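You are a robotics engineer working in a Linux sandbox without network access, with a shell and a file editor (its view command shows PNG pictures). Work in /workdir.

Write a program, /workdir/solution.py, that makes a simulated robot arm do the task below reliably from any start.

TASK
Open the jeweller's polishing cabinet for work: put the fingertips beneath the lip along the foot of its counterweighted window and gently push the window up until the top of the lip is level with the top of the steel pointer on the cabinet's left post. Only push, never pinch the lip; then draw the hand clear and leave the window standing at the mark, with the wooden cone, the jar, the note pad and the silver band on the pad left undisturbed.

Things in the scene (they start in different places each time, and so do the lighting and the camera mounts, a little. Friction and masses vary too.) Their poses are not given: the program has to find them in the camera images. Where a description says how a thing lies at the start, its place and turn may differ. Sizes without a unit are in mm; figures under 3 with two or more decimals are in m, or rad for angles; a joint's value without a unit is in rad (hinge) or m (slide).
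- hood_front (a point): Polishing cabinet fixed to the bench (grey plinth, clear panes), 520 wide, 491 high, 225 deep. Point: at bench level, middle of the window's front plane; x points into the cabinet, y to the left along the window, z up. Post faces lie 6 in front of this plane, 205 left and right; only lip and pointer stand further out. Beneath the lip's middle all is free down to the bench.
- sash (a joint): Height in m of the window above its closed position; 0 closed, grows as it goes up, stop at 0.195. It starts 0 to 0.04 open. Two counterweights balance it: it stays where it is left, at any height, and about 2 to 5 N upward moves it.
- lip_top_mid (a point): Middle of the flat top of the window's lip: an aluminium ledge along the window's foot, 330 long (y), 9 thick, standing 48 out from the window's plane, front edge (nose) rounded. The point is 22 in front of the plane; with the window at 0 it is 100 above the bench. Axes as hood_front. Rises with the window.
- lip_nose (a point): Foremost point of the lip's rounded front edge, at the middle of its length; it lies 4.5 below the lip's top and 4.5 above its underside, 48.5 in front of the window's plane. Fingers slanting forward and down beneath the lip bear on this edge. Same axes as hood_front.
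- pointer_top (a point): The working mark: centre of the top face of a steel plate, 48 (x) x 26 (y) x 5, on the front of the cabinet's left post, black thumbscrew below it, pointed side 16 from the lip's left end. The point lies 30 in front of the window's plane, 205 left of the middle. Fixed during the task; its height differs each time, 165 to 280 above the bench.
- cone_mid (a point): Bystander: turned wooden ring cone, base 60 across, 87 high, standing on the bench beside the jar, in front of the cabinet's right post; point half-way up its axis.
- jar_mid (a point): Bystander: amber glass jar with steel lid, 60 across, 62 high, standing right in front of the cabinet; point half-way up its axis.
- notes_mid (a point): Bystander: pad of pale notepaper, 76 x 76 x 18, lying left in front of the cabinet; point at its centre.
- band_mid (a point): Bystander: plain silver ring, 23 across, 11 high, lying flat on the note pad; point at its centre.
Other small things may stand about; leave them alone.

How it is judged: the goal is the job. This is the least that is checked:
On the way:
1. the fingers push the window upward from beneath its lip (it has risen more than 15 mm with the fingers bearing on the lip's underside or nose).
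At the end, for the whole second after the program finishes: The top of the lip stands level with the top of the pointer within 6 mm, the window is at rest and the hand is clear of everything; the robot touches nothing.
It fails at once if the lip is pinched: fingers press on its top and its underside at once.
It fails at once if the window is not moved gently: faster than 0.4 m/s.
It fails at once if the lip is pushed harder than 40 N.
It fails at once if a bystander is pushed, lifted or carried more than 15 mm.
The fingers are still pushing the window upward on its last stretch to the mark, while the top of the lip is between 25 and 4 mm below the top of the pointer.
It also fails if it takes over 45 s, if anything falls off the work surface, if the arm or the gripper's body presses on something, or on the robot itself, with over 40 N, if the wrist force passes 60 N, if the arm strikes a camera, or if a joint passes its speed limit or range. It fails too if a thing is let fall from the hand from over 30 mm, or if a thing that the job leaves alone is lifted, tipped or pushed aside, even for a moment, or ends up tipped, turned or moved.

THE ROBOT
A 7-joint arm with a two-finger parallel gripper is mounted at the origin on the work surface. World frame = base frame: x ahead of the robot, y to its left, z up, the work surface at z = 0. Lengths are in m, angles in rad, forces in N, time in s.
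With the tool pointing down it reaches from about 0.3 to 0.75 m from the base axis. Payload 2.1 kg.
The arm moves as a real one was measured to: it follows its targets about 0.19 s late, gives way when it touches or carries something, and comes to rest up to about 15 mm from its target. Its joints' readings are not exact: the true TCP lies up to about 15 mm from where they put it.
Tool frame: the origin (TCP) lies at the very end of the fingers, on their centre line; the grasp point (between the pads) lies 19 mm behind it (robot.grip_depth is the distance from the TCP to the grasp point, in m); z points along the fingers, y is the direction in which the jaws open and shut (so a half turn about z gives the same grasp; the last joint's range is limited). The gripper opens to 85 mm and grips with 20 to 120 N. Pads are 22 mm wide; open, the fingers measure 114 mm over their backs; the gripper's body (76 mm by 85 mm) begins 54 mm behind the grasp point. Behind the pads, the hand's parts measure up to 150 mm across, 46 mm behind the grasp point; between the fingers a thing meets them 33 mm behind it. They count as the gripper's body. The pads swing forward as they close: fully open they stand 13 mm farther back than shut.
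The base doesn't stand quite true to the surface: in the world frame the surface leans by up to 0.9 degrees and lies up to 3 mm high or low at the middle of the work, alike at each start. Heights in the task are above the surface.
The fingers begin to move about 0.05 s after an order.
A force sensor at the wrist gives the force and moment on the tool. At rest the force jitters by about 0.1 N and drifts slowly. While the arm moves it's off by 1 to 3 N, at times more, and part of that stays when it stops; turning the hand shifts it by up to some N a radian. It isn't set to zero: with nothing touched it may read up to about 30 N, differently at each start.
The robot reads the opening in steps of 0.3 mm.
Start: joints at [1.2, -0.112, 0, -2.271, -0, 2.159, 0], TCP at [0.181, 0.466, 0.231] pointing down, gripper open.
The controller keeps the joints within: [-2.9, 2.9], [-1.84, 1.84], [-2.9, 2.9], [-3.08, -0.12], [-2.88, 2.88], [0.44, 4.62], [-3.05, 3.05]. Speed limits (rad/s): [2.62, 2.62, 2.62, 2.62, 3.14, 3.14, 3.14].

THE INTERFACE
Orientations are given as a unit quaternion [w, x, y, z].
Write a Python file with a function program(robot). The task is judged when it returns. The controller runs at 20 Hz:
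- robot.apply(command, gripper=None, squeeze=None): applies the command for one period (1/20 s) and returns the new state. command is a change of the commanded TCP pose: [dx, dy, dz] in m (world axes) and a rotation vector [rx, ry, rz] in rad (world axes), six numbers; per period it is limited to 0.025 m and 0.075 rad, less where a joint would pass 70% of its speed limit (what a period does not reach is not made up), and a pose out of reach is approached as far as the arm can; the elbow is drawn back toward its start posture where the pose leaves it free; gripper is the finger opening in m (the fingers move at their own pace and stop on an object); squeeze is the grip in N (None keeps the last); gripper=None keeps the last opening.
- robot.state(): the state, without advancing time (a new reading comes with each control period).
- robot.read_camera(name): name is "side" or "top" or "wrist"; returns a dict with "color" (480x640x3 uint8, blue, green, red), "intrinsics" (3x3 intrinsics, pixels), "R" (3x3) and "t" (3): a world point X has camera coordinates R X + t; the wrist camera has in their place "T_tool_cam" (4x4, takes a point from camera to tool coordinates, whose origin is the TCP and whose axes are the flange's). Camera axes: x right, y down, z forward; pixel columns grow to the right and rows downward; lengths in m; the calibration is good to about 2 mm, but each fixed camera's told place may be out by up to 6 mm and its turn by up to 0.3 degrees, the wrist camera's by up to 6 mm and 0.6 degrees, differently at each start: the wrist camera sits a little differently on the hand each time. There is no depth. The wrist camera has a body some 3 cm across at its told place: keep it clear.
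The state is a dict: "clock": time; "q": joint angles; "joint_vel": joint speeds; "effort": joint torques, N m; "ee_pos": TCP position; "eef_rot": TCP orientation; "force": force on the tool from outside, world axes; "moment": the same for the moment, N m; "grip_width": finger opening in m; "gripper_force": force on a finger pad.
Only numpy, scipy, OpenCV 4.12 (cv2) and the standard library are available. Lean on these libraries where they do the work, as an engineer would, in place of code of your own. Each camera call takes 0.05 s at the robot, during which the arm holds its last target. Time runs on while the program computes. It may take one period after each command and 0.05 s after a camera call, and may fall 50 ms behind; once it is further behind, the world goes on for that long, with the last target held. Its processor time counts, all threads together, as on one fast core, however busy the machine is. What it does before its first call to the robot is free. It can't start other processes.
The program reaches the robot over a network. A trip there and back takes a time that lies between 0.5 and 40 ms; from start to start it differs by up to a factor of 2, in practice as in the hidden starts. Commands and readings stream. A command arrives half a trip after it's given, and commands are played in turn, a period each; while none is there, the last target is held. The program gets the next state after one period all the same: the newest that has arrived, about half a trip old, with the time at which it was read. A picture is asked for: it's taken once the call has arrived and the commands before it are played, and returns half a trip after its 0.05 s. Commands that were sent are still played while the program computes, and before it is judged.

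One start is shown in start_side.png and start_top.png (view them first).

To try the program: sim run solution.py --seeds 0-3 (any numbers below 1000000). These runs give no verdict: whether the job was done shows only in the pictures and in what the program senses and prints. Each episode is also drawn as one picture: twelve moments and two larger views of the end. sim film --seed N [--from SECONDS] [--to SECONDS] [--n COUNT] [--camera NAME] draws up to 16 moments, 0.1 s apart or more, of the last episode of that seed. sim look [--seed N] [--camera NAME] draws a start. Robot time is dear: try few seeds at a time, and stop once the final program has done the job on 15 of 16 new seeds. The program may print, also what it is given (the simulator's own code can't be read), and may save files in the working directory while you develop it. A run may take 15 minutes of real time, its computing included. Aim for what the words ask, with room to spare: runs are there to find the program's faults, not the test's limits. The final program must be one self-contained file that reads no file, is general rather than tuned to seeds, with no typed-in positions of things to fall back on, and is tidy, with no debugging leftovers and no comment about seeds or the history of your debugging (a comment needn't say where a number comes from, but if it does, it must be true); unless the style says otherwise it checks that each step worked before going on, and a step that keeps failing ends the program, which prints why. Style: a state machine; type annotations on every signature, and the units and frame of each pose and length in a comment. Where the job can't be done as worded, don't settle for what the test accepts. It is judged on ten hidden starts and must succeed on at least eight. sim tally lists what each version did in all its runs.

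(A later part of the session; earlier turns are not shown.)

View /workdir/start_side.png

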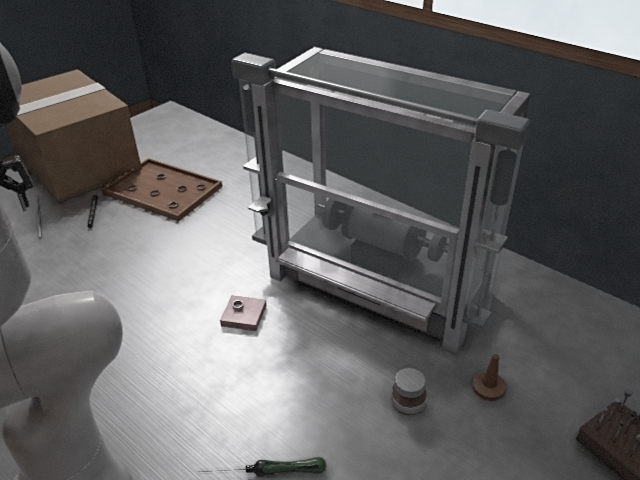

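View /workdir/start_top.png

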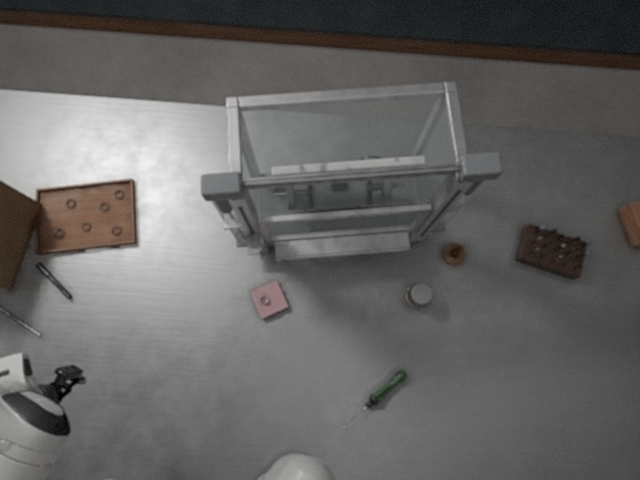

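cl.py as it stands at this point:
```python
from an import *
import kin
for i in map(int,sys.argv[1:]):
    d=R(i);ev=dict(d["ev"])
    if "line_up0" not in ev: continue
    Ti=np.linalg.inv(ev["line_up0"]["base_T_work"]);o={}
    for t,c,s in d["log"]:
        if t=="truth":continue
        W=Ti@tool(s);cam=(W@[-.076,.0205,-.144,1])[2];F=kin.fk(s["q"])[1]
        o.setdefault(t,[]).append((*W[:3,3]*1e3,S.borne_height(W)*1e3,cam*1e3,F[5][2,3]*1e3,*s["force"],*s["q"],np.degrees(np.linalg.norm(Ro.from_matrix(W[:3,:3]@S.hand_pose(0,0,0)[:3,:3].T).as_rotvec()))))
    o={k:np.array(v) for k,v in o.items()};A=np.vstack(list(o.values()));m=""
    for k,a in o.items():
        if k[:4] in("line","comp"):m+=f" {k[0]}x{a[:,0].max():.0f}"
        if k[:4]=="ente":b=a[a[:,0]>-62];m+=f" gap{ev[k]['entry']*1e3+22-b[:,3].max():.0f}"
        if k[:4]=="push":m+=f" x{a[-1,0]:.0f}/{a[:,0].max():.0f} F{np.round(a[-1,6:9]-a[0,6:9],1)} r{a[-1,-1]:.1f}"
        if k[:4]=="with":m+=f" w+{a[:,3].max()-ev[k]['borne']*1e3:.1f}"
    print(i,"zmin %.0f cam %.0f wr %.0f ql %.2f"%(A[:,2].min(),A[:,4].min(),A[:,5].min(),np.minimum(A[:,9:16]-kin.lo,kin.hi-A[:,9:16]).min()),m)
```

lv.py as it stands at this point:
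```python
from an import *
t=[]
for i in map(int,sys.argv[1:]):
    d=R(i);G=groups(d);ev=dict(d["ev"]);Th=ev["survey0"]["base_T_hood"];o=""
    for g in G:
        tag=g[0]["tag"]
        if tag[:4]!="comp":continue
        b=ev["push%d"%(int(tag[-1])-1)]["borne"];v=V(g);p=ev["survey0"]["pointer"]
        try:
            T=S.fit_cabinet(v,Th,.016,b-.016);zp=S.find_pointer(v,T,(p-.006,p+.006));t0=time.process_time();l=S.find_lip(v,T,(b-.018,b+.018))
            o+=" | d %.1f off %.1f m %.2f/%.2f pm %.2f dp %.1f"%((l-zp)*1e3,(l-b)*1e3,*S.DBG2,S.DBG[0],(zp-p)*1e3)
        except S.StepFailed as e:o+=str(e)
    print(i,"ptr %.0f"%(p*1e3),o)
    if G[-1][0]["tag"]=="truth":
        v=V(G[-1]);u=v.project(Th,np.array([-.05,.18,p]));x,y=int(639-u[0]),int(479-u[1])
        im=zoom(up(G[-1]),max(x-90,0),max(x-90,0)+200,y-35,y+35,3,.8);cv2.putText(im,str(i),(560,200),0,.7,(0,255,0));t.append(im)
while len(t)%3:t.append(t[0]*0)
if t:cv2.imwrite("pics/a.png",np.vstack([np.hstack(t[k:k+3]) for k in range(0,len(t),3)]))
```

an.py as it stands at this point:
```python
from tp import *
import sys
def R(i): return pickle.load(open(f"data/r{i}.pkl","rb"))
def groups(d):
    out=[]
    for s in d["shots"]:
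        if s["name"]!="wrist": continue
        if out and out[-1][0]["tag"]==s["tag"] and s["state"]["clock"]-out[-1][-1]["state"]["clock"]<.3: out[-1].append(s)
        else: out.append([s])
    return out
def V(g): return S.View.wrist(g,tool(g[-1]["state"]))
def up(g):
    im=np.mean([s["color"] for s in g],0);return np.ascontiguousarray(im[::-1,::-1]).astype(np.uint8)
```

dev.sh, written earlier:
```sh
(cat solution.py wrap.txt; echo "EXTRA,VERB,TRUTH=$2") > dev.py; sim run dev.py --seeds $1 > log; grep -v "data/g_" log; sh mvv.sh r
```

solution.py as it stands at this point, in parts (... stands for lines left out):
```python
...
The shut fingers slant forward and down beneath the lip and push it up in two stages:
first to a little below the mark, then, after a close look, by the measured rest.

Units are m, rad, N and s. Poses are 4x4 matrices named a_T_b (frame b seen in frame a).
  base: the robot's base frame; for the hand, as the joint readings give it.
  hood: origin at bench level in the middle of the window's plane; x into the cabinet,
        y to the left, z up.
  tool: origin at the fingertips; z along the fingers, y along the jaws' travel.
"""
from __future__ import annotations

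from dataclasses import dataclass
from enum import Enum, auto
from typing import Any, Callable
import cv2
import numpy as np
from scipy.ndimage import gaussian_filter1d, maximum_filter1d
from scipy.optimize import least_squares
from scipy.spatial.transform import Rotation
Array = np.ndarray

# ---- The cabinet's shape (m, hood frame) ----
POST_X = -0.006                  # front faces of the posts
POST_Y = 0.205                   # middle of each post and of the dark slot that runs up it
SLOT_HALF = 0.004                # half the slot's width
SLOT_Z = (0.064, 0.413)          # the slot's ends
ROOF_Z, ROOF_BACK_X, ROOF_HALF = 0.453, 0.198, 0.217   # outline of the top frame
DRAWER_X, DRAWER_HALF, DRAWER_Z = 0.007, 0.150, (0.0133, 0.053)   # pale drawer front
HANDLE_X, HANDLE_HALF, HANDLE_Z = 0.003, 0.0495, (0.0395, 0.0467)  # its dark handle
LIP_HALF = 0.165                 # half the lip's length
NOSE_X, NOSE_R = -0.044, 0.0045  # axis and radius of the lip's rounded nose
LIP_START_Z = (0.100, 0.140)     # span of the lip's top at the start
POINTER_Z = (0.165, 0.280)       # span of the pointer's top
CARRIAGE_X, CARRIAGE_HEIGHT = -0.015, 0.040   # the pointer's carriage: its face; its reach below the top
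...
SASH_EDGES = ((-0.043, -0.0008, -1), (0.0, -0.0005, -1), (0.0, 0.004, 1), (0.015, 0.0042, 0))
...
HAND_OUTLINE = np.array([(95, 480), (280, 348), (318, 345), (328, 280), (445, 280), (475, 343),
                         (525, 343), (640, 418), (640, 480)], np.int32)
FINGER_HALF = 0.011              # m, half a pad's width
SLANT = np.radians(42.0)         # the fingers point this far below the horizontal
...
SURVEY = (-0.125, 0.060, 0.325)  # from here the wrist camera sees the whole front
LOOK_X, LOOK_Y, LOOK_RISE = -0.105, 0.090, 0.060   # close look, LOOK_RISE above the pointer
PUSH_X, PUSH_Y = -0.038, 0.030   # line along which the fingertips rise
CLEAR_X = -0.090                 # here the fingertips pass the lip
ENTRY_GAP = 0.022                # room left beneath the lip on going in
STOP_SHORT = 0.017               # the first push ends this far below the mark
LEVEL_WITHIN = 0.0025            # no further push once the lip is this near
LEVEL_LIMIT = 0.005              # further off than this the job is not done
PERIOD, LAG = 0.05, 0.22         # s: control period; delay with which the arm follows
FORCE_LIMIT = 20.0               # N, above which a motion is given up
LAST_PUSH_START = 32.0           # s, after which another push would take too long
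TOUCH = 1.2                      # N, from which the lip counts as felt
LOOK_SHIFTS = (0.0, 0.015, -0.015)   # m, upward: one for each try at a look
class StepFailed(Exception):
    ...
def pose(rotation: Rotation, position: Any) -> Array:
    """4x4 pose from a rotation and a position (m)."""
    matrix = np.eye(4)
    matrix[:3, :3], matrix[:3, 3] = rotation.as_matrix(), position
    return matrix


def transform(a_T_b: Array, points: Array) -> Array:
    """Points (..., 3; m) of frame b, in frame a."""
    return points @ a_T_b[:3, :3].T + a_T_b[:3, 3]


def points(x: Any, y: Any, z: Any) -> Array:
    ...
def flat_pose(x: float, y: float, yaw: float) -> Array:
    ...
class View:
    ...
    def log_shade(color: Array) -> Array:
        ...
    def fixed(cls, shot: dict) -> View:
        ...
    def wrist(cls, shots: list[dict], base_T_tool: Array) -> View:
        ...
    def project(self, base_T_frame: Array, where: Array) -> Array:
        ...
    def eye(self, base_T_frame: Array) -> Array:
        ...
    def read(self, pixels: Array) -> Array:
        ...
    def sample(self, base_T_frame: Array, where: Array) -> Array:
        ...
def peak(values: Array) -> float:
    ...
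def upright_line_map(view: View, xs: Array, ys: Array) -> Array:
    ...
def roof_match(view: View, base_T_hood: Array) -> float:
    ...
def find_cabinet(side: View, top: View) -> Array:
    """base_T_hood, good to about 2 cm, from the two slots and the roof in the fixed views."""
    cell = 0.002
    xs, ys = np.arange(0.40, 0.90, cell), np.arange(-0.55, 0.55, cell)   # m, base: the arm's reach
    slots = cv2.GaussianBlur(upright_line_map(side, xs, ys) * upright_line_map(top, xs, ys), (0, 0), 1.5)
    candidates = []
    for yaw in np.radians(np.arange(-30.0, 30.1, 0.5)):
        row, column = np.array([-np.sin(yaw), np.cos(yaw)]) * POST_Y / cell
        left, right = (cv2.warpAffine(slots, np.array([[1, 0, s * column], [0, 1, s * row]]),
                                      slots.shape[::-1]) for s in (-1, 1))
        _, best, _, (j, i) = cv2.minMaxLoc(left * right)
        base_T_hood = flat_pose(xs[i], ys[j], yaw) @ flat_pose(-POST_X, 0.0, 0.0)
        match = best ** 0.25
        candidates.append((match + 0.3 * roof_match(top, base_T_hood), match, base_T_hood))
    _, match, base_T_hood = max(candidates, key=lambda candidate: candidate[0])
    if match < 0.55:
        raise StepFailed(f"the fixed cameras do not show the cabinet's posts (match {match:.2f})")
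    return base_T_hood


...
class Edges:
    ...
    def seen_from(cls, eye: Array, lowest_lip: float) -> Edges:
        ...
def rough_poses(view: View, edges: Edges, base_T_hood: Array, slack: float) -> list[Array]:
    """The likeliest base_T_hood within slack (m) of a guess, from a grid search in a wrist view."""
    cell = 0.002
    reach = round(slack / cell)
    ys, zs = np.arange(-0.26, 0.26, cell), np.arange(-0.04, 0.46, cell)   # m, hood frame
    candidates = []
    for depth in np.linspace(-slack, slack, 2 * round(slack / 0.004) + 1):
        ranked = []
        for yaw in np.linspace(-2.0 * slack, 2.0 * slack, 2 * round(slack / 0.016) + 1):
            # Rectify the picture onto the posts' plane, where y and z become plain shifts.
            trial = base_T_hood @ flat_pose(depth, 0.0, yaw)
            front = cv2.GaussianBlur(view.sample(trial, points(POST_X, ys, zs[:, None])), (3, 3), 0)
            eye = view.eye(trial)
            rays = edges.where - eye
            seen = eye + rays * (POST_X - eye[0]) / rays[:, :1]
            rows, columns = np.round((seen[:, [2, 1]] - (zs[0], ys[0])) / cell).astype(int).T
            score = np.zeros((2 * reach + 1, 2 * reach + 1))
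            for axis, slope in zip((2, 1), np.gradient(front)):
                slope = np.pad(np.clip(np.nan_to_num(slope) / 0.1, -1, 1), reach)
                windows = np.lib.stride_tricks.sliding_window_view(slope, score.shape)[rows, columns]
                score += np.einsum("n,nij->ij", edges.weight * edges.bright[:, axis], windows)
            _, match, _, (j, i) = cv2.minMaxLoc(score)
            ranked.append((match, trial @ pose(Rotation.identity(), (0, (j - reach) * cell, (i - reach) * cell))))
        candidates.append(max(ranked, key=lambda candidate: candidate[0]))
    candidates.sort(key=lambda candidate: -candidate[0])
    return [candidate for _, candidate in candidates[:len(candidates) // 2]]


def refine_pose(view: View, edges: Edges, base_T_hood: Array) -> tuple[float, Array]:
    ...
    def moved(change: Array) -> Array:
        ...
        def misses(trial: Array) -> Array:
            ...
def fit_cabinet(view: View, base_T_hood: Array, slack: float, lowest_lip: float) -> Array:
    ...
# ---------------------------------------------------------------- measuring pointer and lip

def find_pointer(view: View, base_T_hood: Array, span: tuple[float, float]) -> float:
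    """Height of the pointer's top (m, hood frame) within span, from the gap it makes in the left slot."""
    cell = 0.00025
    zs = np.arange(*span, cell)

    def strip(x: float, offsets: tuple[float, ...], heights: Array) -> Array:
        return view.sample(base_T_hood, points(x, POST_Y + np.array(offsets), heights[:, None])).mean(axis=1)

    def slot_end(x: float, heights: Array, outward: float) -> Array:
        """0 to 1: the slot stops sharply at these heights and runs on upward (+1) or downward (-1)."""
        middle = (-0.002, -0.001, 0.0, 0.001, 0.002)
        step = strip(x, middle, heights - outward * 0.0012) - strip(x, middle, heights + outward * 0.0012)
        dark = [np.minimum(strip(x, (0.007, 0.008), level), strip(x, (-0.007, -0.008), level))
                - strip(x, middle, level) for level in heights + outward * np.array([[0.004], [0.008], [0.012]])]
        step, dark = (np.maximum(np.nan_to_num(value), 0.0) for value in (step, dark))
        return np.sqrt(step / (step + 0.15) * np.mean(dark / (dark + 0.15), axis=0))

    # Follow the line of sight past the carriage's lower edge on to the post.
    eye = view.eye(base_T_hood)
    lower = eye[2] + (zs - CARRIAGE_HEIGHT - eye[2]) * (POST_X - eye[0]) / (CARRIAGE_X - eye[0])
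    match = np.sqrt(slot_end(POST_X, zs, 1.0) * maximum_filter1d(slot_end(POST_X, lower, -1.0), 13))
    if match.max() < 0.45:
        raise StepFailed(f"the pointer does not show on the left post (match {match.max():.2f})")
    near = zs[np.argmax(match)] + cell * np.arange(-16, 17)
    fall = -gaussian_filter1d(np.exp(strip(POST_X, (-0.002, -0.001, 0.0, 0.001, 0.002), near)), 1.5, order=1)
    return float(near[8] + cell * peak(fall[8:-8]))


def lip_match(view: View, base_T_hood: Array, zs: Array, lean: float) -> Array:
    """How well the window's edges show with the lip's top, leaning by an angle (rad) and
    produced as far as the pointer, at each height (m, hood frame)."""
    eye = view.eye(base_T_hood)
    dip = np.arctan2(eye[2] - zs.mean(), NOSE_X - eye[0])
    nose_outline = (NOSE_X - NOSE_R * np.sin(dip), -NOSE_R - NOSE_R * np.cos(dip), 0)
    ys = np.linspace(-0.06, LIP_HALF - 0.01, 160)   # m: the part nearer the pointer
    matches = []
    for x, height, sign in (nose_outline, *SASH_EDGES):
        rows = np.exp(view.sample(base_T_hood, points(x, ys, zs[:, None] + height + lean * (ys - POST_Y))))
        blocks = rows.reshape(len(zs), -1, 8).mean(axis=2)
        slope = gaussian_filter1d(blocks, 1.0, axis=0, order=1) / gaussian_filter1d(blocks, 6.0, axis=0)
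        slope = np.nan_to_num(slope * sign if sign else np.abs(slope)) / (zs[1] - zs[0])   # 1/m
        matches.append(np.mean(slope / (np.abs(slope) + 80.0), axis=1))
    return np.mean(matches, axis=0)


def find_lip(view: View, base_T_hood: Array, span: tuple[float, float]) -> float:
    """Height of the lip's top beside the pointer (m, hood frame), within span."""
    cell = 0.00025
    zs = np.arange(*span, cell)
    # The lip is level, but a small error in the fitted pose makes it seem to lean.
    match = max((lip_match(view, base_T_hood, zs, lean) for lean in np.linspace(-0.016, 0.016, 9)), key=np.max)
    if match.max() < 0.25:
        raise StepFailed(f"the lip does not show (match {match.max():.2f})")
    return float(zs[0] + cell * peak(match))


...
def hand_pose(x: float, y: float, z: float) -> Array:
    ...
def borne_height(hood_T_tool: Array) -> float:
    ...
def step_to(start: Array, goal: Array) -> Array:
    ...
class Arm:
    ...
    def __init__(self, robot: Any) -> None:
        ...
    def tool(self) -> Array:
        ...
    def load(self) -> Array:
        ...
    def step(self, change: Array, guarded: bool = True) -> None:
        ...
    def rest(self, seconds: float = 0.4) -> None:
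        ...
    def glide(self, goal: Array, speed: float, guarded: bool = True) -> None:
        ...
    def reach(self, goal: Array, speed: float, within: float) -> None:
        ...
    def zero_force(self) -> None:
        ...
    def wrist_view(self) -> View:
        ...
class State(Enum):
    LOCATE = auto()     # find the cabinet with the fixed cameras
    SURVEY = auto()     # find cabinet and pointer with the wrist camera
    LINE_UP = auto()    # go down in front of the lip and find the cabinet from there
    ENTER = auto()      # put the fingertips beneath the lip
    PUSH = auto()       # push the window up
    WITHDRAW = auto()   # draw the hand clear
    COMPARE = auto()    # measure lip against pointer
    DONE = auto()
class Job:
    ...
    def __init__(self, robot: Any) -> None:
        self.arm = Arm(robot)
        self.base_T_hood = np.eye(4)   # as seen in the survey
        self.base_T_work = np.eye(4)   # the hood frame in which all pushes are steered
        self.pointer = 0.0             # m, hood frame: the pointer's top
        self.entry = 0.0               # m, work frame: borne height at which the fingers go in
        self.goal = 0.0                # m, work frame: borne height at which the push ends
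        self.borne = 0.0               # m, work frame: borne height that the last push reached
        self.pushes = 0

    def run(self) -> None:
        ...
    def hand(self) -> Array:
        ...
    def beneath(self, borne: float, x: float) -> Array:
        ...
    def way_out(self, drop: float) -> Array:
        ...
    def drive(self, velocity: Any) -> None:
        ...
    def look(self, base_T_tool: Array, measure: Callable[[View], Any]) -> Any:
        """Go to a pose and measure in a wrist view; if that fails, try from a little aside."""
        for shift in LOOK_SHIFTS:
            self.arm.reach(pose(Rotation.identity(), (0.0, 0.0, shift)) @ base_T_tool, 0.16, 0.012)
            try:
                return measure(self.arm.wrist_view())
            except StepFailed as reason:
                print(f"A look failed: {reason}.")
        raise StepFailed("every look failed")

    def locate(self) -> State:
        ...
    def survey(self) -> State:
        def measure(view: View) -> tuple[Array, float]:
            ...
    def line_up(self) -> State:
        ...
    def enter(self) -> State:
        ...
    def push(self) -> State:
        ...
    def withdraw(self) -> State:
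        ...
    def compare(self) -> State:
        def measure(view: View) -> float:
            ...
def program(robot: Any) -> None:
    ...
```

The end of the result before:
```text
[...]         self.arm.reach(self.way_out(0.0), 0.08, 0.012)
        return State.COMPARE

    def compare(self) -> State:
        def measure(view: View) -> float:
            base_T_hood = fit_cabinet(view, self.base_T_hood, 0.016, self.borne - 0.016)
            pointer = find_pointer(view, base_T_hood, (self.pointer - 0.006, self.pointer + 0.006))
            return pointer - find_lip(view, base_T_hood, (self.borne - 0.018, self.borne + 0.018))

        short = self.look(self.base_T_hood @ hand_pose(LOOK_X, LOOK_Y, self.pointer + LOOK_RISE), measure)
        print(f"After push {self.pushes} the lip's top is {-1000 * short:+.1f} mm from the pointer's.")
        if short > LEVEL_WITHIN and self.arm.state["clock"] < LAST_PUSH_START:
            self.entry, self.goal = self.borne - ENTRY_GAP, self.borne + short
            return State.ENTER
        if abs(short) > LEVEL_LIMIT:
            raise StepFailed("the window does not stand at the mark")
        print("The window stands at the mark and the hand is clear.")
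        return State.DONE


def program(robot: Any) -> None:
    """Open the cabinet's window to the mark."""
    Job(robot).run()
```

```bash
cd /workdir; python3 - <<'E'
s=open("solution.py").read()
def rep(a,b):
    global s
    assert a in s,a
    s=s.replace(a,b)
def between(a,b,new):
    global s
    i=s.index(a);j=s.index(b,i);s=s[:i]+new+s[j:]
rep("ROOF_Z, ROOF_BACK_X, ROOF_HALF = 0.453, 0.198, 0.217   # outline of the top frame","ROOF_Z, ROOF_BACK_X = 0.453, 0.198   # back edge of the roof")
rep("def transform(a_T_b: Array, points: Array)","def transform(a_T_b: Array, where: Array)");rep("return points @ a_T_b","return where @ a_T_b")
rep("# m, base: the arm's reach","# m, base frame: the bench ahead")
rep("    cell = 0.002\n","    cell = 0.002   # m\n");rep("    cell = 0.00025\n","    cell = 0.00025   # m\n")
rep("  tool: origin at","  work: the hood frame as seen from just in front of the lip; all pushes are steered in it.\n  cam:  a camera's frame; x right, y down, z forward.\n  tool: origin at")
rep("# the hood frame in which all pushes are steered","# as seen on lining up")
rep("try from a little aside","try a little higher, then lower")
rep("produced as far as","extended as far as")
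between("    def strip(","        step, dark = (",'''    middle, flank = np.linspace(-0.002, 0.002, 5), np.array([0.007, 0.008])   # m in y from the slot's axis

    def strip(offsets: Array, heights: Array) -> Array:
        """Mean log brightness across the post's face at each height (m, hood frame)."""
        return view.sample(base_T_hood, points(POST_X, POST_Y + offsets, heights[:, None])).mean(axis=1)

    def slot_end(heights: Array, outward: float) -> Array:
        """0 to 1: the slot stops sharply at these heights and runs on upward (+1) or downward (-1)."""
        step = strip(middle, heights - outward * 0.0012) - strip(middle, heights + outward * 0.0012)
        dark = [np.minimum(strip(flank, level), strip(-flank, level)) - strip(middle, level)
                for level in heights + outward * np.array([[0.004], [0.008], [0.012]])]
''')
rep("slot_end(POST_X, zs","slot_end(zs");rep("slot_end(POST_X, lower","slot_end(lower");rep("strip(POST_X, (-0.002, -0.001, 0.0, 0.001, 0.002), near)","strip(middle, near)")
rep("    zs = np.arange(*span, cell)\n\n    middle","    zs = np.arange(*span, cell)\n    middle")
open("solution.py","w").write(s)
E
sim run solution.py --seeds 100-107 | tee log1
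```

```text
seed 100: ran (29.4 s, 1.27 s of it while the program computed)
  peaks (forces smoothed over 0.04 s; joint_speed as a share of its limit): {'wrist_N': 4.19, 'joint_speed': 0.69}
  printed:
    After push 1 the lip's top is -12.9 mm from the pointer's.
    After push 2 the lip's top is -1.6 mm from the pointer's.
    The window stands at the mark and the hand is clear.
seed 101: ran (42.91 s, 1.53 s of it while the program computed)
  peaks (forces smoothed over 0.04 s; joint_speed as a share of its limit): {'wrist_N': 4.23, 'joint_speed': 0.7}
  printed:
    After push 1 the lip's top is -15.4 mm from the pointer's.
    After push 2 the lip's top is -5.7 mm from the pointer's.
    After push 3 the lip's top is -0.2 mm from the pointer's.
    The window stands at the mark and the hand is clear.
seed 102: ran (30.15 s, 1.22 s of it while the program computed)
  peaks (forces smoothed over 0.04 s; joint_speed as a share of its limit): {'wrist_N': 4.1, 'joint_speed': 0.7}
  printed:
    After push 1 the lip's top is -22.5 mm from the pointer's.
    After push 2 the lip's top is -0.5 mm from the pointer's.
    The window stands at the mark and the hand is clear.
seed 103: ran (31.81 s, 1.29 s of it while the program computed)
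  peaks (forces smoothed over 0.04 s; joint_speed as a share of its limit): {'wrist_N': 3.28, 'joint_speed': 0.7}
  printed:
    After push 1 the lip's top is -17.0 mm from the pointer's.
    After push 2 the lip's top is -0.7 mm from the pointer's.
    The window stands at the mark and the hand is clear.
seed 104: ran (28.47 s, 1.29 s of it while the program computed)
  peaks (forces smoothed over 0.04 s; joint_speed as a share of its limit): {'wrist_N': 3.63, 'joint_speed': 0.64}
  printed:
    After push 1 the lip's top is -13.4 mm from the pointer's.
    After push 2 the lip's top is -0.7 mm from the pointer's.
    The window stands at the mark and the hand is clear.
seed 105: ran (28.47 s, 1.4 s of it while the program computed)
  peaks (forces smoothed over 0.04 s; joint_speed as a share of its limit): {'wrist_N': 3.04, 'joint_speed': 0.69}
  printed:
    After push 1 the lip's top is -20.3 mm from the pointer's.
    After push 2 the lip's top is -0.4 mm from the pointer's.
    The window stands at the mark and the hand is clear.
seed 106: ran (27.38 s, 1.25 s of it while the program computed)
  peaks (forces smoothed over 0.04 s; joint_speed as a share of its limit): {'wrist_N': 2.44, 'joint_speed': 0.58}
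  printed:
    After push 1 the lip's top is -18.2 mm from the pointer's.
    After push 2 the lip's top is +0.3 mm from the pointer's.
    The window stands at the mark and the hand is clear.
seed 107: ran (27.76 s, 1.28 s of it while the program computed)
  peaks (forces smoothed over 0.04 s; joint_speed as a share of its limit): {'wrist_N': 4.4, 'joint_speed': 0.41}
  printed:
    After push 1 the lip's top is -18.5 mm from the pointer's.
    After push 2 the lip's top is -0.5 mm from the pointer's.
    The window stands at the mark and the hand is clear.
seed 100 drawn, picture: /workdir/pics/film_41_100.png
seed 101 drawn, picture: /workdir/pics/film_41_101.png
seed 102 drawn, picture: /workdir/pics/film_41_102.png
seed 103 drawn, picture: /workdir/pics/film_41_103.png
seed 104 drawn, picture: /workdir/pics/film_41_104.png
seed 105 drawn, picture: /workdir/pics/film_41_105.png
seed 106 drawn, picture: /workdir/pics/film_41_106.png
seed 107 drawn, picture: /workdir/pics/film_41_107.png
8 run
```

```bash
cd /workdir; export OMP_NUM_THREADS=1 OPENBLAS_NUM_THREADS=1; sh dev.sh 101 1,1,0; python3 cl.py 101; python3 lv.py 101; python3 - <<'E'
from an import *
d=R(101);G=groups(d);print([g[0]["tag"] for g in G])
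b=[up(g) for g in G if g[0]["tag"][:4] in("push","comp")]
while len(b)<6:b.append(b[0]*0)
cv2.imwrite("pics/a.png",np.vstack([np.hstack(b[0::2]),np.hstack(b[1::2])]))
Ti=np.linalg.inv(d["ev"][2][1]["base_T_work"])
for k,(t,c,s) in enumerate(d["log"]):
    if t[:4] in("push","with") and k%4==0:
        W=Ti@tool(s);print(t,round(s["clock"],2),(W[:3,3]*1000).round(1),round(S.borne_height(W)*1000,1),s["force"].round(1),s["q"].round(2))
E
```

View /workdir/pics/a.png

```text
seed 101: ran (43.45 s, 1.46 s of it while the program computed)
  peaks (forces smoothed over 0.04 s; joint_speed as a share of its limit): {'wrist_N': 4.24, 'joint_speed': 0.7}
  printed:
    locate0 0.0 ptr 0.0000 goal 0.0000 borne 0.0000 [0. 0. 0.] [ 1.2  -0.11 -0.   -2.27  0.    2.16 -0.  ]
    survey0 4.5 ptr 0.2646 goal 0.2476 borne 0.0000 [0. 0. 0.] [-0.06 -0.35  0.13 -2.67 -0.51  3.14  0.55]
    line_up0 7.7 ptr 0.2646 goal 0.2476 borne 0.0000 [0. 0. 0.] [-2.16 -0.69  2.13 -2.54 -0.44  3.92  0.79]
    enter0 10.0 ptr 0.2646 goal 0.2476 borne 0.0000 [0. 0. 0.] [-2.24 -0.93  2.18 -2.31 -0.51  3.95  1.  ]
    push0 16.1 ptr 0.2646 goal 0.2476 borne 0.2471 [-0.2 -0.3 -3.4] [-2.07 -0.29  1.95 -2.38 -0.93  3.51  0.99]
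    withdraw1 17.6 ptr 0.2646 goal 0.2476 borne 0.2471 [-0.2  0.3 -0.1] [-1.67 -0.26  1.6  -2.6  -0.67  3.58  0.74]
    After push 1 the lip's top is -14.9 mm from the pointer's.
    compare1 19.7 ptr 0.2646 goal 0.2620 borne 0.2471 [0. 0. 0.] [-0.07 -0.27  0.18 -2.55 -0.69  3.13  0.76]
    enter1 23.9 ptr 0.2646 goal 0.2620 borne 0.2471 [0. 0. 0.] [-0.22  0.22  0.42 -2.45  0.42  3.54 -0.38]
    push1 27.3 ptr 0.2646 goal 0.2620 borne 0.2621 [ 0.5  0.1 -3.8] [ 0.13  0.12  0.04 -2.45  0.33  3.44 -0.26]
    withdraw2 29.0 ptr 0.2646 goal 0.2620 borne 0.2621 [ 0.1 -0.2 -0.1] [ 0.14 -0.01  0.02 -2.65  0.23  3.49 -0.15]
    After push 2 the lip's top is -6.1 mm from the pointer's.
    compare2 31.1 ptr 0.2646 goal 0.2682 borne 0.2621 [0. 0. 0.] [-0.44 -0.35  0.72 -2.59  0.46  3.15 -0.16]
    enter2 34.5 ptr 0.2646 goal 0.2682 borne 0.2621 [0. 0. 0.] [-0.02  0.15  0.17 -2.48  0.23  3.48 -0.17]
    push2 38.2 ptr 0.2646 goal 0.2682 borne 0.2684 [ 0.6 -0.2 -3.6] [ 0.18  0.1  -0.04 -2.46  0.23  3.41 -0.17]
    withdraw3 39.9 ptr 0.2646 goal 0.2682 borne 0.2684 [ 0.2 -0.2  0.4] [ 0.18 -0.03 -0.03 -2.65  0.2   3.48 -0.14]
    After push 3 the lip's top is +0.2 mm from the pointer's.
    The window stands at the mark and the hand is clear.
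    compare3 41.9 ptr 0.2646 goal 0.2682 borne 0.2684 [0. 0. 0.] [-0.44 -0.35  0.73 -2.59  0.47  3.15 -0.17]
seed 101 drawn, picture: /workdir/pics/film_42_101.png
1 run
101 zmin 48 cam 88 wr 209 ql 0.35  lx-87 gap17 x-42/-31 F[-0.  -0.4 -3.5] r0.3 w+0.0 cx-92 gap21 x-34/-31 F[ 0.4  0.1 -3.7] r0.8 w+-0.0 cx-94 gap24 x-35/-32 F[ 0.6 -0.1 -3.9] r0.3 w+0.0 cx-93
101 ptr 265  | d -14.9 off 1.6 m 0.47/0.22 pm 0.83 dp -1.0 | d -6.1 off -4.7 m 0.38/0.14 pm 0.83 dp -1.1 | d 0.2 off -4.5 m 0.39/0.16 pm 0.83 dp -0.9
['survey0', 'line_up0', 'enter0', 'push0', 'compare1', 'enter1', 'push1', 'compare2', 'enter2', 'push2', 'compare3']
push0 10.25 [-38.4  31.9  48. ] 78.4 [ 5.3 -8.4 -2. ] [-2.24 -0.94  2.18 -2.31 -0.51  3.96  1.01]
push0 10.45 [-37.6  31.1  49.5] 80.5 [ 5.1 -8.5 -1.6] [-2.24 -0.94  2.18 -2.31 -0.52  3.96  1.01]
push0 10.65 [-36.3  28.6  53.2] 85.4 [ 5.2 -8.5 -2.5] [-2.24 -0.94  2.16 -2.31 -0.53  3.96  1.02]
push0 10.85 [-35.1  27.6  57.9] 91.0 [ 5.2 -8.5 -2.1] [-2.23 -0.93  2.15 -2.3  -0.55  3.96  1.03]
push0 11.05 [-33.7  29.7  64.7] 98.9 [ 4.9 -8.3 -2.4] [-2.23 -0.93  2.13 -2.3  -0.56  3.96  1.04]
push0 11.25 [-32.   31.7  72.8] 108.3 [ 4.6 -8.5 -2.2] [-2.22 -0.91  2.12 -2.3  -0.58  3.96  1.05]
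push0 11.45 [-31.   32.7  80.8] 117.0 [ 5.2 -8.1 -1.3] [-2.21 -0.9   2.11 -2.31 -0.6   3.96  1.05]
push0 11.65 [-31.9  32.3  87.9] 123.3 [ 4.7 -8.5 -1.7] [-2.21 -0.88  2.09 -2.31 -0.62  3.96  1.05]
push0 11.85 [-33.1  31.9  94.9] 129.2 [ 4.8 -8.1 -1.9] [-2.2  -0.86  2.08 -2.32 -0.63  3.95  1.05]
push0 12.05 [-34.4  31.5 101.2] 134.5 [ 5.3 -8.1 -3. ] [-2.19 -0.83  2.07 -2.33 -0.65  3.93  1.05]
push0 12.25 [-37.4  31.3 103.8] 134.7 [ 5.4 -8.3 -5.2] [-2.19 -0.81  2.07 -2.34 -0.67  3.92  1.05]
push0 12.45 [-39.3  31.2 106.7] 136.2 [ 5.4 -8.  -6.2] [-2.18 -0.79  2.06 -2.35 -0.68  3.9   1.05]
push0 12.65 [-39.4  31.  112.9] 142.3 [ 5.  -7.9 -5.7] [-2.17 -0.77  2.05 -2.35 -0.7   3.88  1.05]
push0 12.85 [-39.4  30.7 120.6] 150.0 [ 5.1 -8.  -5.8] [-2.17 -0.74  2.04 -2.35 -0.72  3.87  1.05]
push0 13.05 [-39.4  30.4 130.6] 160.1 [ 4.5 -7.9 -5.9] [-2.16 -0.7   2.02 -2.36 -0.75  3.84  1.05]
push0 13.25 [-39.4  30.  142.8] 172.3 [ 4.4 -8.5 -5.7] [-2.14 -0.66  2.01 -2.36 -0.78  3.81  1.05]
push0 13.45 [-39.4  29.6 155.2] 184.7 [ 4.7 -8.5 -5.9] [-2.13 -0.61  1.99 -2.37 -0.81  3.77  1.05]
push0 13.65 [-39.3  29.2 167.4] 196.9 [ 5.  -9.1 -6. ] [-2.12 -0.56  1.98 -2.37 -0.84  3.73  1.05]
push0 13.85 [-39.3  28.8 179.4] 209.0 [ 4.5 -8.8 -5.9] [-2.11 -0.51  1.96 -2.37 -0.87  3.69  1.05]
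push0 14.05 [-39.3  28.5 191.2] 220.8 [ 4.4 -9.3 -6.4] [-2.09 -0.46  1.95 -2.37 -0.9   3.64  1.05]
push0 14.25 [-39.3  28.3 200.9] 230.5 [ 5.  -8.8 -5.6] [-2.09 -0.41  1.95 -2.37 -0.92  3.61  1.05]
push0 14.45 [-39.2  28.1 207.7] 237.3 [ 5.4 -8.8 -5.4] [-2.08 -0.37  1.95 -2.37 -0.93  3.58  1.05]
push0 14.65 [-39.3  28.  212.1] 241.7 [ 5.2 -8.7 -5.4] [-2.08 -0.35  1.95 -2.37 -0.93  3.56  1.04]
push0 14.85 [-39.9  28.1 214.6] 243.7 [ 5.2 -8.4 -5.3] [-2.08 -0.34  1.95 -2.37 -0.93  3.55  1.03]
push0 15.05 [-40.4  28.1 216.1] 244.7 [ 5.4 -8.4 -5.5] [-2.08 -0.32  1.95 -2.37 -0.93  3.54  1.02]
push0 15.25 [-40.9  28.1 217.2] 245.3 [ 5.3 -8.3 -5.7] [-2.07 -0.32  1.95 -2.38 -0.93  3.54  1.01]
push0 15.45 [-41.3  28.1 218.2] 246.0 [ 5.2 -8.3 -5.4] [-2.07 -0.31  1.95 -2.38 -0.93  3.53  1.  ]
push0 15.65 [-41.6  28.1 219.1] 246.6 [ 5.2 -8.3 -5.5] [-2.07 -0.3   1.95 -2.38 -0.93  3.52  1.  ]
push0 15.85 [-42.   28.1 219.9] 247.1 [ 5.2 -8.5 -5.3] [-2.07 -0.29  1.95 -2.38 -0.93  3.52  0.99]
push0 16.05 [-42.4  28.2 220.3] 247.1 [ 5.1 -8.7 -5.2] [-2.07 -0.29  1.95 -2.38 -0.93  3.51  0.99]
withdraw1 16.35 [-42.8  28.2 220.5] 247.0 [ 5.1 -7.8 -3.3] [-2.07 -0.28  1.95 -2.38 -0.93  3.51  0.98]
withdraw1 16.55 [-43.   28.7 220.1] 246.4 [ 5.4 -7.9 -1.7] [-2.07 -0.28  1.95 -2.39 -0.91  3.51  0.97]
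withdraw1 16.75 [-46.5  31.  216.9] 240.1 [ 5.  -8.2 -1.8] [-2.06 -0.28  1.95 -2.41 -0.89  3.53  0.95]
withdraw1 16.95 [-53.5  30.  214.8] 231.6 [ 5.5 -8.3 -1.8] [-2.02 -0.29  1.9  -2.43 -0.86  3.54  0.92]
withdraw1 17.15 [-71.3  28.8 215. ] 215.7 [ 4.8 -8.2 -1.3] [-1.85 -0.29  1.75 -2.51 -0.8   3.57  0.86]
withdraw1 17.35 [-88.1  30.6 213.2] 198.9 [ 4.6 -8.1 -2. ] [-1.71 -0.28  1.62 -2.57 -0.74  3.58  0.81]
withdraw1 17.55 [-91.9  31.2 213.2] 195.6 [ 5.2 -8.  -2.1] [-1.67 -0.27  1.6  -2.6  -0.69  3.58  0.75]
push1 24.19 [-34.5  29.6 192.5] 226.1 [ 5.  -8.3 -1.9] [-0.19  0.22  0.38 -2.45  0.4   3.54 -0.36]
push1 24.39 [-33.6  29.3 193.8] 228.0 [ 4.9 -8.2 -2.3] [-0.17  0.22  0.36 -2.45  0.38  3.54 -0.34]
push1 24.59 [-31.9  29.  200.9] 236.2 [ 5.1 -8.6 -2. ] [-0.14  0.21  0.32 -2.45  0.37  3.54 -0.33]
push1 24.79 [-31.1  29.5 209.9] 245.8 [ 5.1 -8.3 -2.3] [-0.11  0.19  0.29 -2.45  0.37  3.52 -0.31]
push1 24.99 [-30.9  29.9 216.8] 252.9 [ 5.  -8.4 -3.1] [-0.08  0.17  0.26 -2.45  0.36  3.5  -0.3 ]
push1 25.19 [-31.7  29.9 217.4] 253.0 [ 5.1 -8.2 -3.7] [-0.06  0.16  0.23 -2.45  0.35  3.49 -0.29]
push1 25.39 [-32.4  29.9 218. ] 253.1 [ 5.3 -8.6 -4.1] [-0.03  0.16  0.21 -2.45  0.35  3.49 -0.28]
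push1 25.59 [-33.   29.9 218.5] 253.2 [ 5.4 -8.2 -4.5] [-0.01  0.15  0.18 -2.45  0.34  3.48 -0.28]
push1 25.79 [-33.5  29.9 218.9] 253.3 [ 5.2 -8.3 -5.4] [ 0.01  0.15  0.16 -2.45  0.34  3.47 -0.27]
push1 25.99 [-33.9  29.9 219.5] 253.6 [ 5.4 -8.2 -5.9] [ 0.03  0.14  0.14 -2.45  0.34  3.46 -0.27]
push1 26.19 [-34.1  29.9 221.2] 255.2 [ 5.4 -8.4 -5.9] [ 0.05  0.14  0.12 -2.45  0.34  3.46 -0.27]
push1 26.39 [-34.1  29.8 223.5] 257.5 [ 5.4 -8.3 -5.7] [ 0.07  0.13  0.1  -2.45  0.34  3.45 -0.27]
push1 26.59 [-34.1  29.8 225.4] 259.3 [ 5.6 -8.2 -5.7] [ 0.08  0.13  0.09 -2.45  0.34  3.45 -0.27]
push1 26.79 [-34.1  29.8 226.5] 260.5 [ 5.4 -8.2 -5.7] [ 0.1   0.12  0.07 -2.45  0.34  3.44 -0.26]
push1 26.99 [-34.2  29.7 227.3] 261.2 [ 5.4 -8.2 -5.6] [ 0.11  0.12  0.06 -2.45  0.34  3.44 -0.26]
push1 27.19 [-34.2  29.7 228.1] 262.0 [ 5.3 -8.2 -5.6] [ 0.12  0.12  0.05 -2.45  0.33  3.44 -0.26]
withdraw2 27.49 [-34.2  29.7 228.2] 262.1 [ 5.3 -8.1 -5.6] [ 0.14  0.12  0.03 -2.45  0.33  3.44 -0.25]
withdraw2 27.69 [-34.5  29.9 228.2] 261.8 [ 5.3 -8.7 -3.1] [ 0.14  0.12  0.03 -2.46  0.31  3.44 -0.24]
withdraw2 27.89 [-36.   31.4 228.1] 260.4 [ 5.4 -8.3 -1.6] [ 0.14  0.11  0.02 -2.46  0.28  3.44 -0.22]
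withdraw2 28.09 [-39.8  32.4 224.3] 253.3 [ 4.9 -8.4 -1.9] [ 0.14  0.11  0.02 -2.48  0.26  3.45 -0.2 ]
withdraw2 28.29 [-46.9  31.8 220.6] 243.2 [ 5.7 -8.2 -1.9] [ 0.14  0.11  0.02 -2.5   0.25  3.46 -0.18]
withdraw2 28.49 [-65.4  30.9 219.2] 225.3 [ 5.2 -7.8 -1.9] [ 0.14  0.07  0.02 -2.56  0.24  3.48 -0.17]
withdraw2 28.69 [-85.6  29.7 220.3] 208.2 [ 5.  -8.9 -2.3] [ 0.14  0.01  0.02 -2.63  0.23  3.49 -0.16]
withdraw2 28.89 [-93.3  29.3 222.5] 203.4 [ 4.9 -8.3 -1.9] [ 0.14 -0.01  0.02 -2.65  0.23  3.49 -0.16]
push2 34.72 [-38.9  31.7 208.8] 238.8 [ 4.8 -8.3 -1.8] [-0.01  0.15  0.15 -2.47  0.23  3.48 -0.17]
push2 34.92 [-37.8  30.9 210. ] 240.8 [ 4.8 -8.2 -1.7] [ 0.01  0.15  0.14 -2.47  0.23  3.48 -0.17]
push2 35.12 [-34.9  30.3 213.8] 247.1 [ 5.1 -8.5 -1.9] [ 0.02  0.15  0.12 -2.47  0.23  3.48 -0.17]
push2 35.32 [-32.9  30.1 220.1] 254.8 [ 4.9 -8.2 -2.1] [ 0.04  0.14  0.11 -2.46  0.23  3.48 -0.17]
push2 35.52 [-32.4  30.1 225.8] 260.6 [ 5.1 -8.4 -2. ] [ 0.06  0.13  0.09 -2.46  0.23  3.47 -0.17]
push2 35.72 [-33.   30.1 227. ] 261.6 [ 5.3 -8.2 -3.2] [ 0.07  0.13  0.08 -2.46  0.23  3.46 -0.17]
push2 35.92 [-33.3  30.1 227.3] 261.6 [ 5.2 -8.2 -3.9] [ 0.08  0.13  0.06 -2.46  0.23  3.46 -0.17]
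push2 36.12 [-33.6  30.1 227.6] 261.7 [ 5.4 -8.2 -4.4] [ 0.09  0.12  0.05 -2.46  0.23  3.45 -0.17]
push2 36.32 [-34.   30.1 227.8] 261.8 [ 5.4 -8.2 -4.7] [ 0.1   0.12  0.04 -2.46  0.23  3.45 -0.17]
push2 36.52 [-34.3  30.  228.1] 261.9 [ 5.1 -8.2 -5.1] [ 0.11  0.12  0.03 -2.46  0.23  3.44 -0.17]
push2 36.72 [-34.7  30.  228.4] 261.9 [ 5.4 -8.1 -5.6] [ 0.12  0.11  0.02 -2.46  0.23  3.44 -0.17]
push2 36.92 [-35.   30.  228.9] 262.2 [ 5.5 -8.  -5.7] [ 0.13  0.11  0.01 -2.46  0.23  3.43 -0.17]
push2 37.12 [-35.1  30.  230.3] 263.5 [ 5.3 -8.2 -5.8] [ 0.14  0.11  0.   -2.46  0.23  3.43 -0.17]
push2 37.32 [-35.1  30.  231.8] 265.0 [ 5.3 -8.3 -5.6] [ 0.15  0.1  -0.01 -2.46  0.23  3.42 -0.17]
push2 37.52 [-35.2  30.  233.1] 266.2 [ 5.3 -8.4 -5.9] [ 0.16  0.1  -0.02 -2.46  0.23  3.42 -0.17]
push2 37.72 [-35.3  30.  234. ] 267.1 [ 5.4 -8.4 -5.8] [ 0.17  0.1  -0.02 -2.46  0.23  3.42 -0.17]
push2 37.92 [-35.3  30.  234.9] 267.9 [ 5.5 -8.6 -5.6] [ 0.17  0.1  -0.03 -2.46  0.23  3.42 -0.17]
push2 38.12 [-35.3  29.9 235.4] 268.4 [ 5.5 -8.5 -5.7] [ 0.18  0.1  -0.04 -2.46  0.23  3.41 -0.17]
withdraw3 38.42 [-35.3  29.9 235.4] 268.4 [ 5.5 -8.5 -5.7] [ 0.18  0.1  -0.04 -2.46  0.23  3.41 -0.17]
withdraw3 38.62 [-35.5  29.9 235.2] 268.1 [ 5.3 -8.2 -2.8] [ 0.18  0.1  -0.04 -2.46  0.23  3.41 -0.17]
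withdraw3 38.82 [-36.4  31.2 234.2] 266.3 [ 5.3 -8.5 -1.4] [ 0.18  0.1  -0.04 -2.47  0.22  3.42 -0.16]
withdraw3 39.02 [-40.2  32.3 230.2] 258.9 [ 5.3 -8.5 -2.6] [ 0.18  0.1  -0.04 -2.48  0.21  3.43 -0.14]
withdraw3 39.22 [-47.   31.1 226.2] 248.9 [ 5.6 -9.  -2.3] [ 0.18  0.09 -0.04 -2.5   0.2   3.45 -0.14]
withdraw3 39.42 [-64.9  29.  224.5] 231.1 [ 5.  -8.6 -1.7] [ 0.18  0.05 -0.04 -2.56  0.2   3.47 -0.14]
withdraw3 39.62 [-84.7  29.6 225.6] 214.2 [ 5.  -8.1 -2. ] [ 0.18  0.   -0.04 -2.63  0.2   3.47 -0.14]
withdraw3 39.82 [-92.5  30.9 227.8] 209.4 [ 4.7 -8.2 -2.1] [ 0.18 -0.02 -0.03 -2.65  0.2   3.48 -0.14]
```

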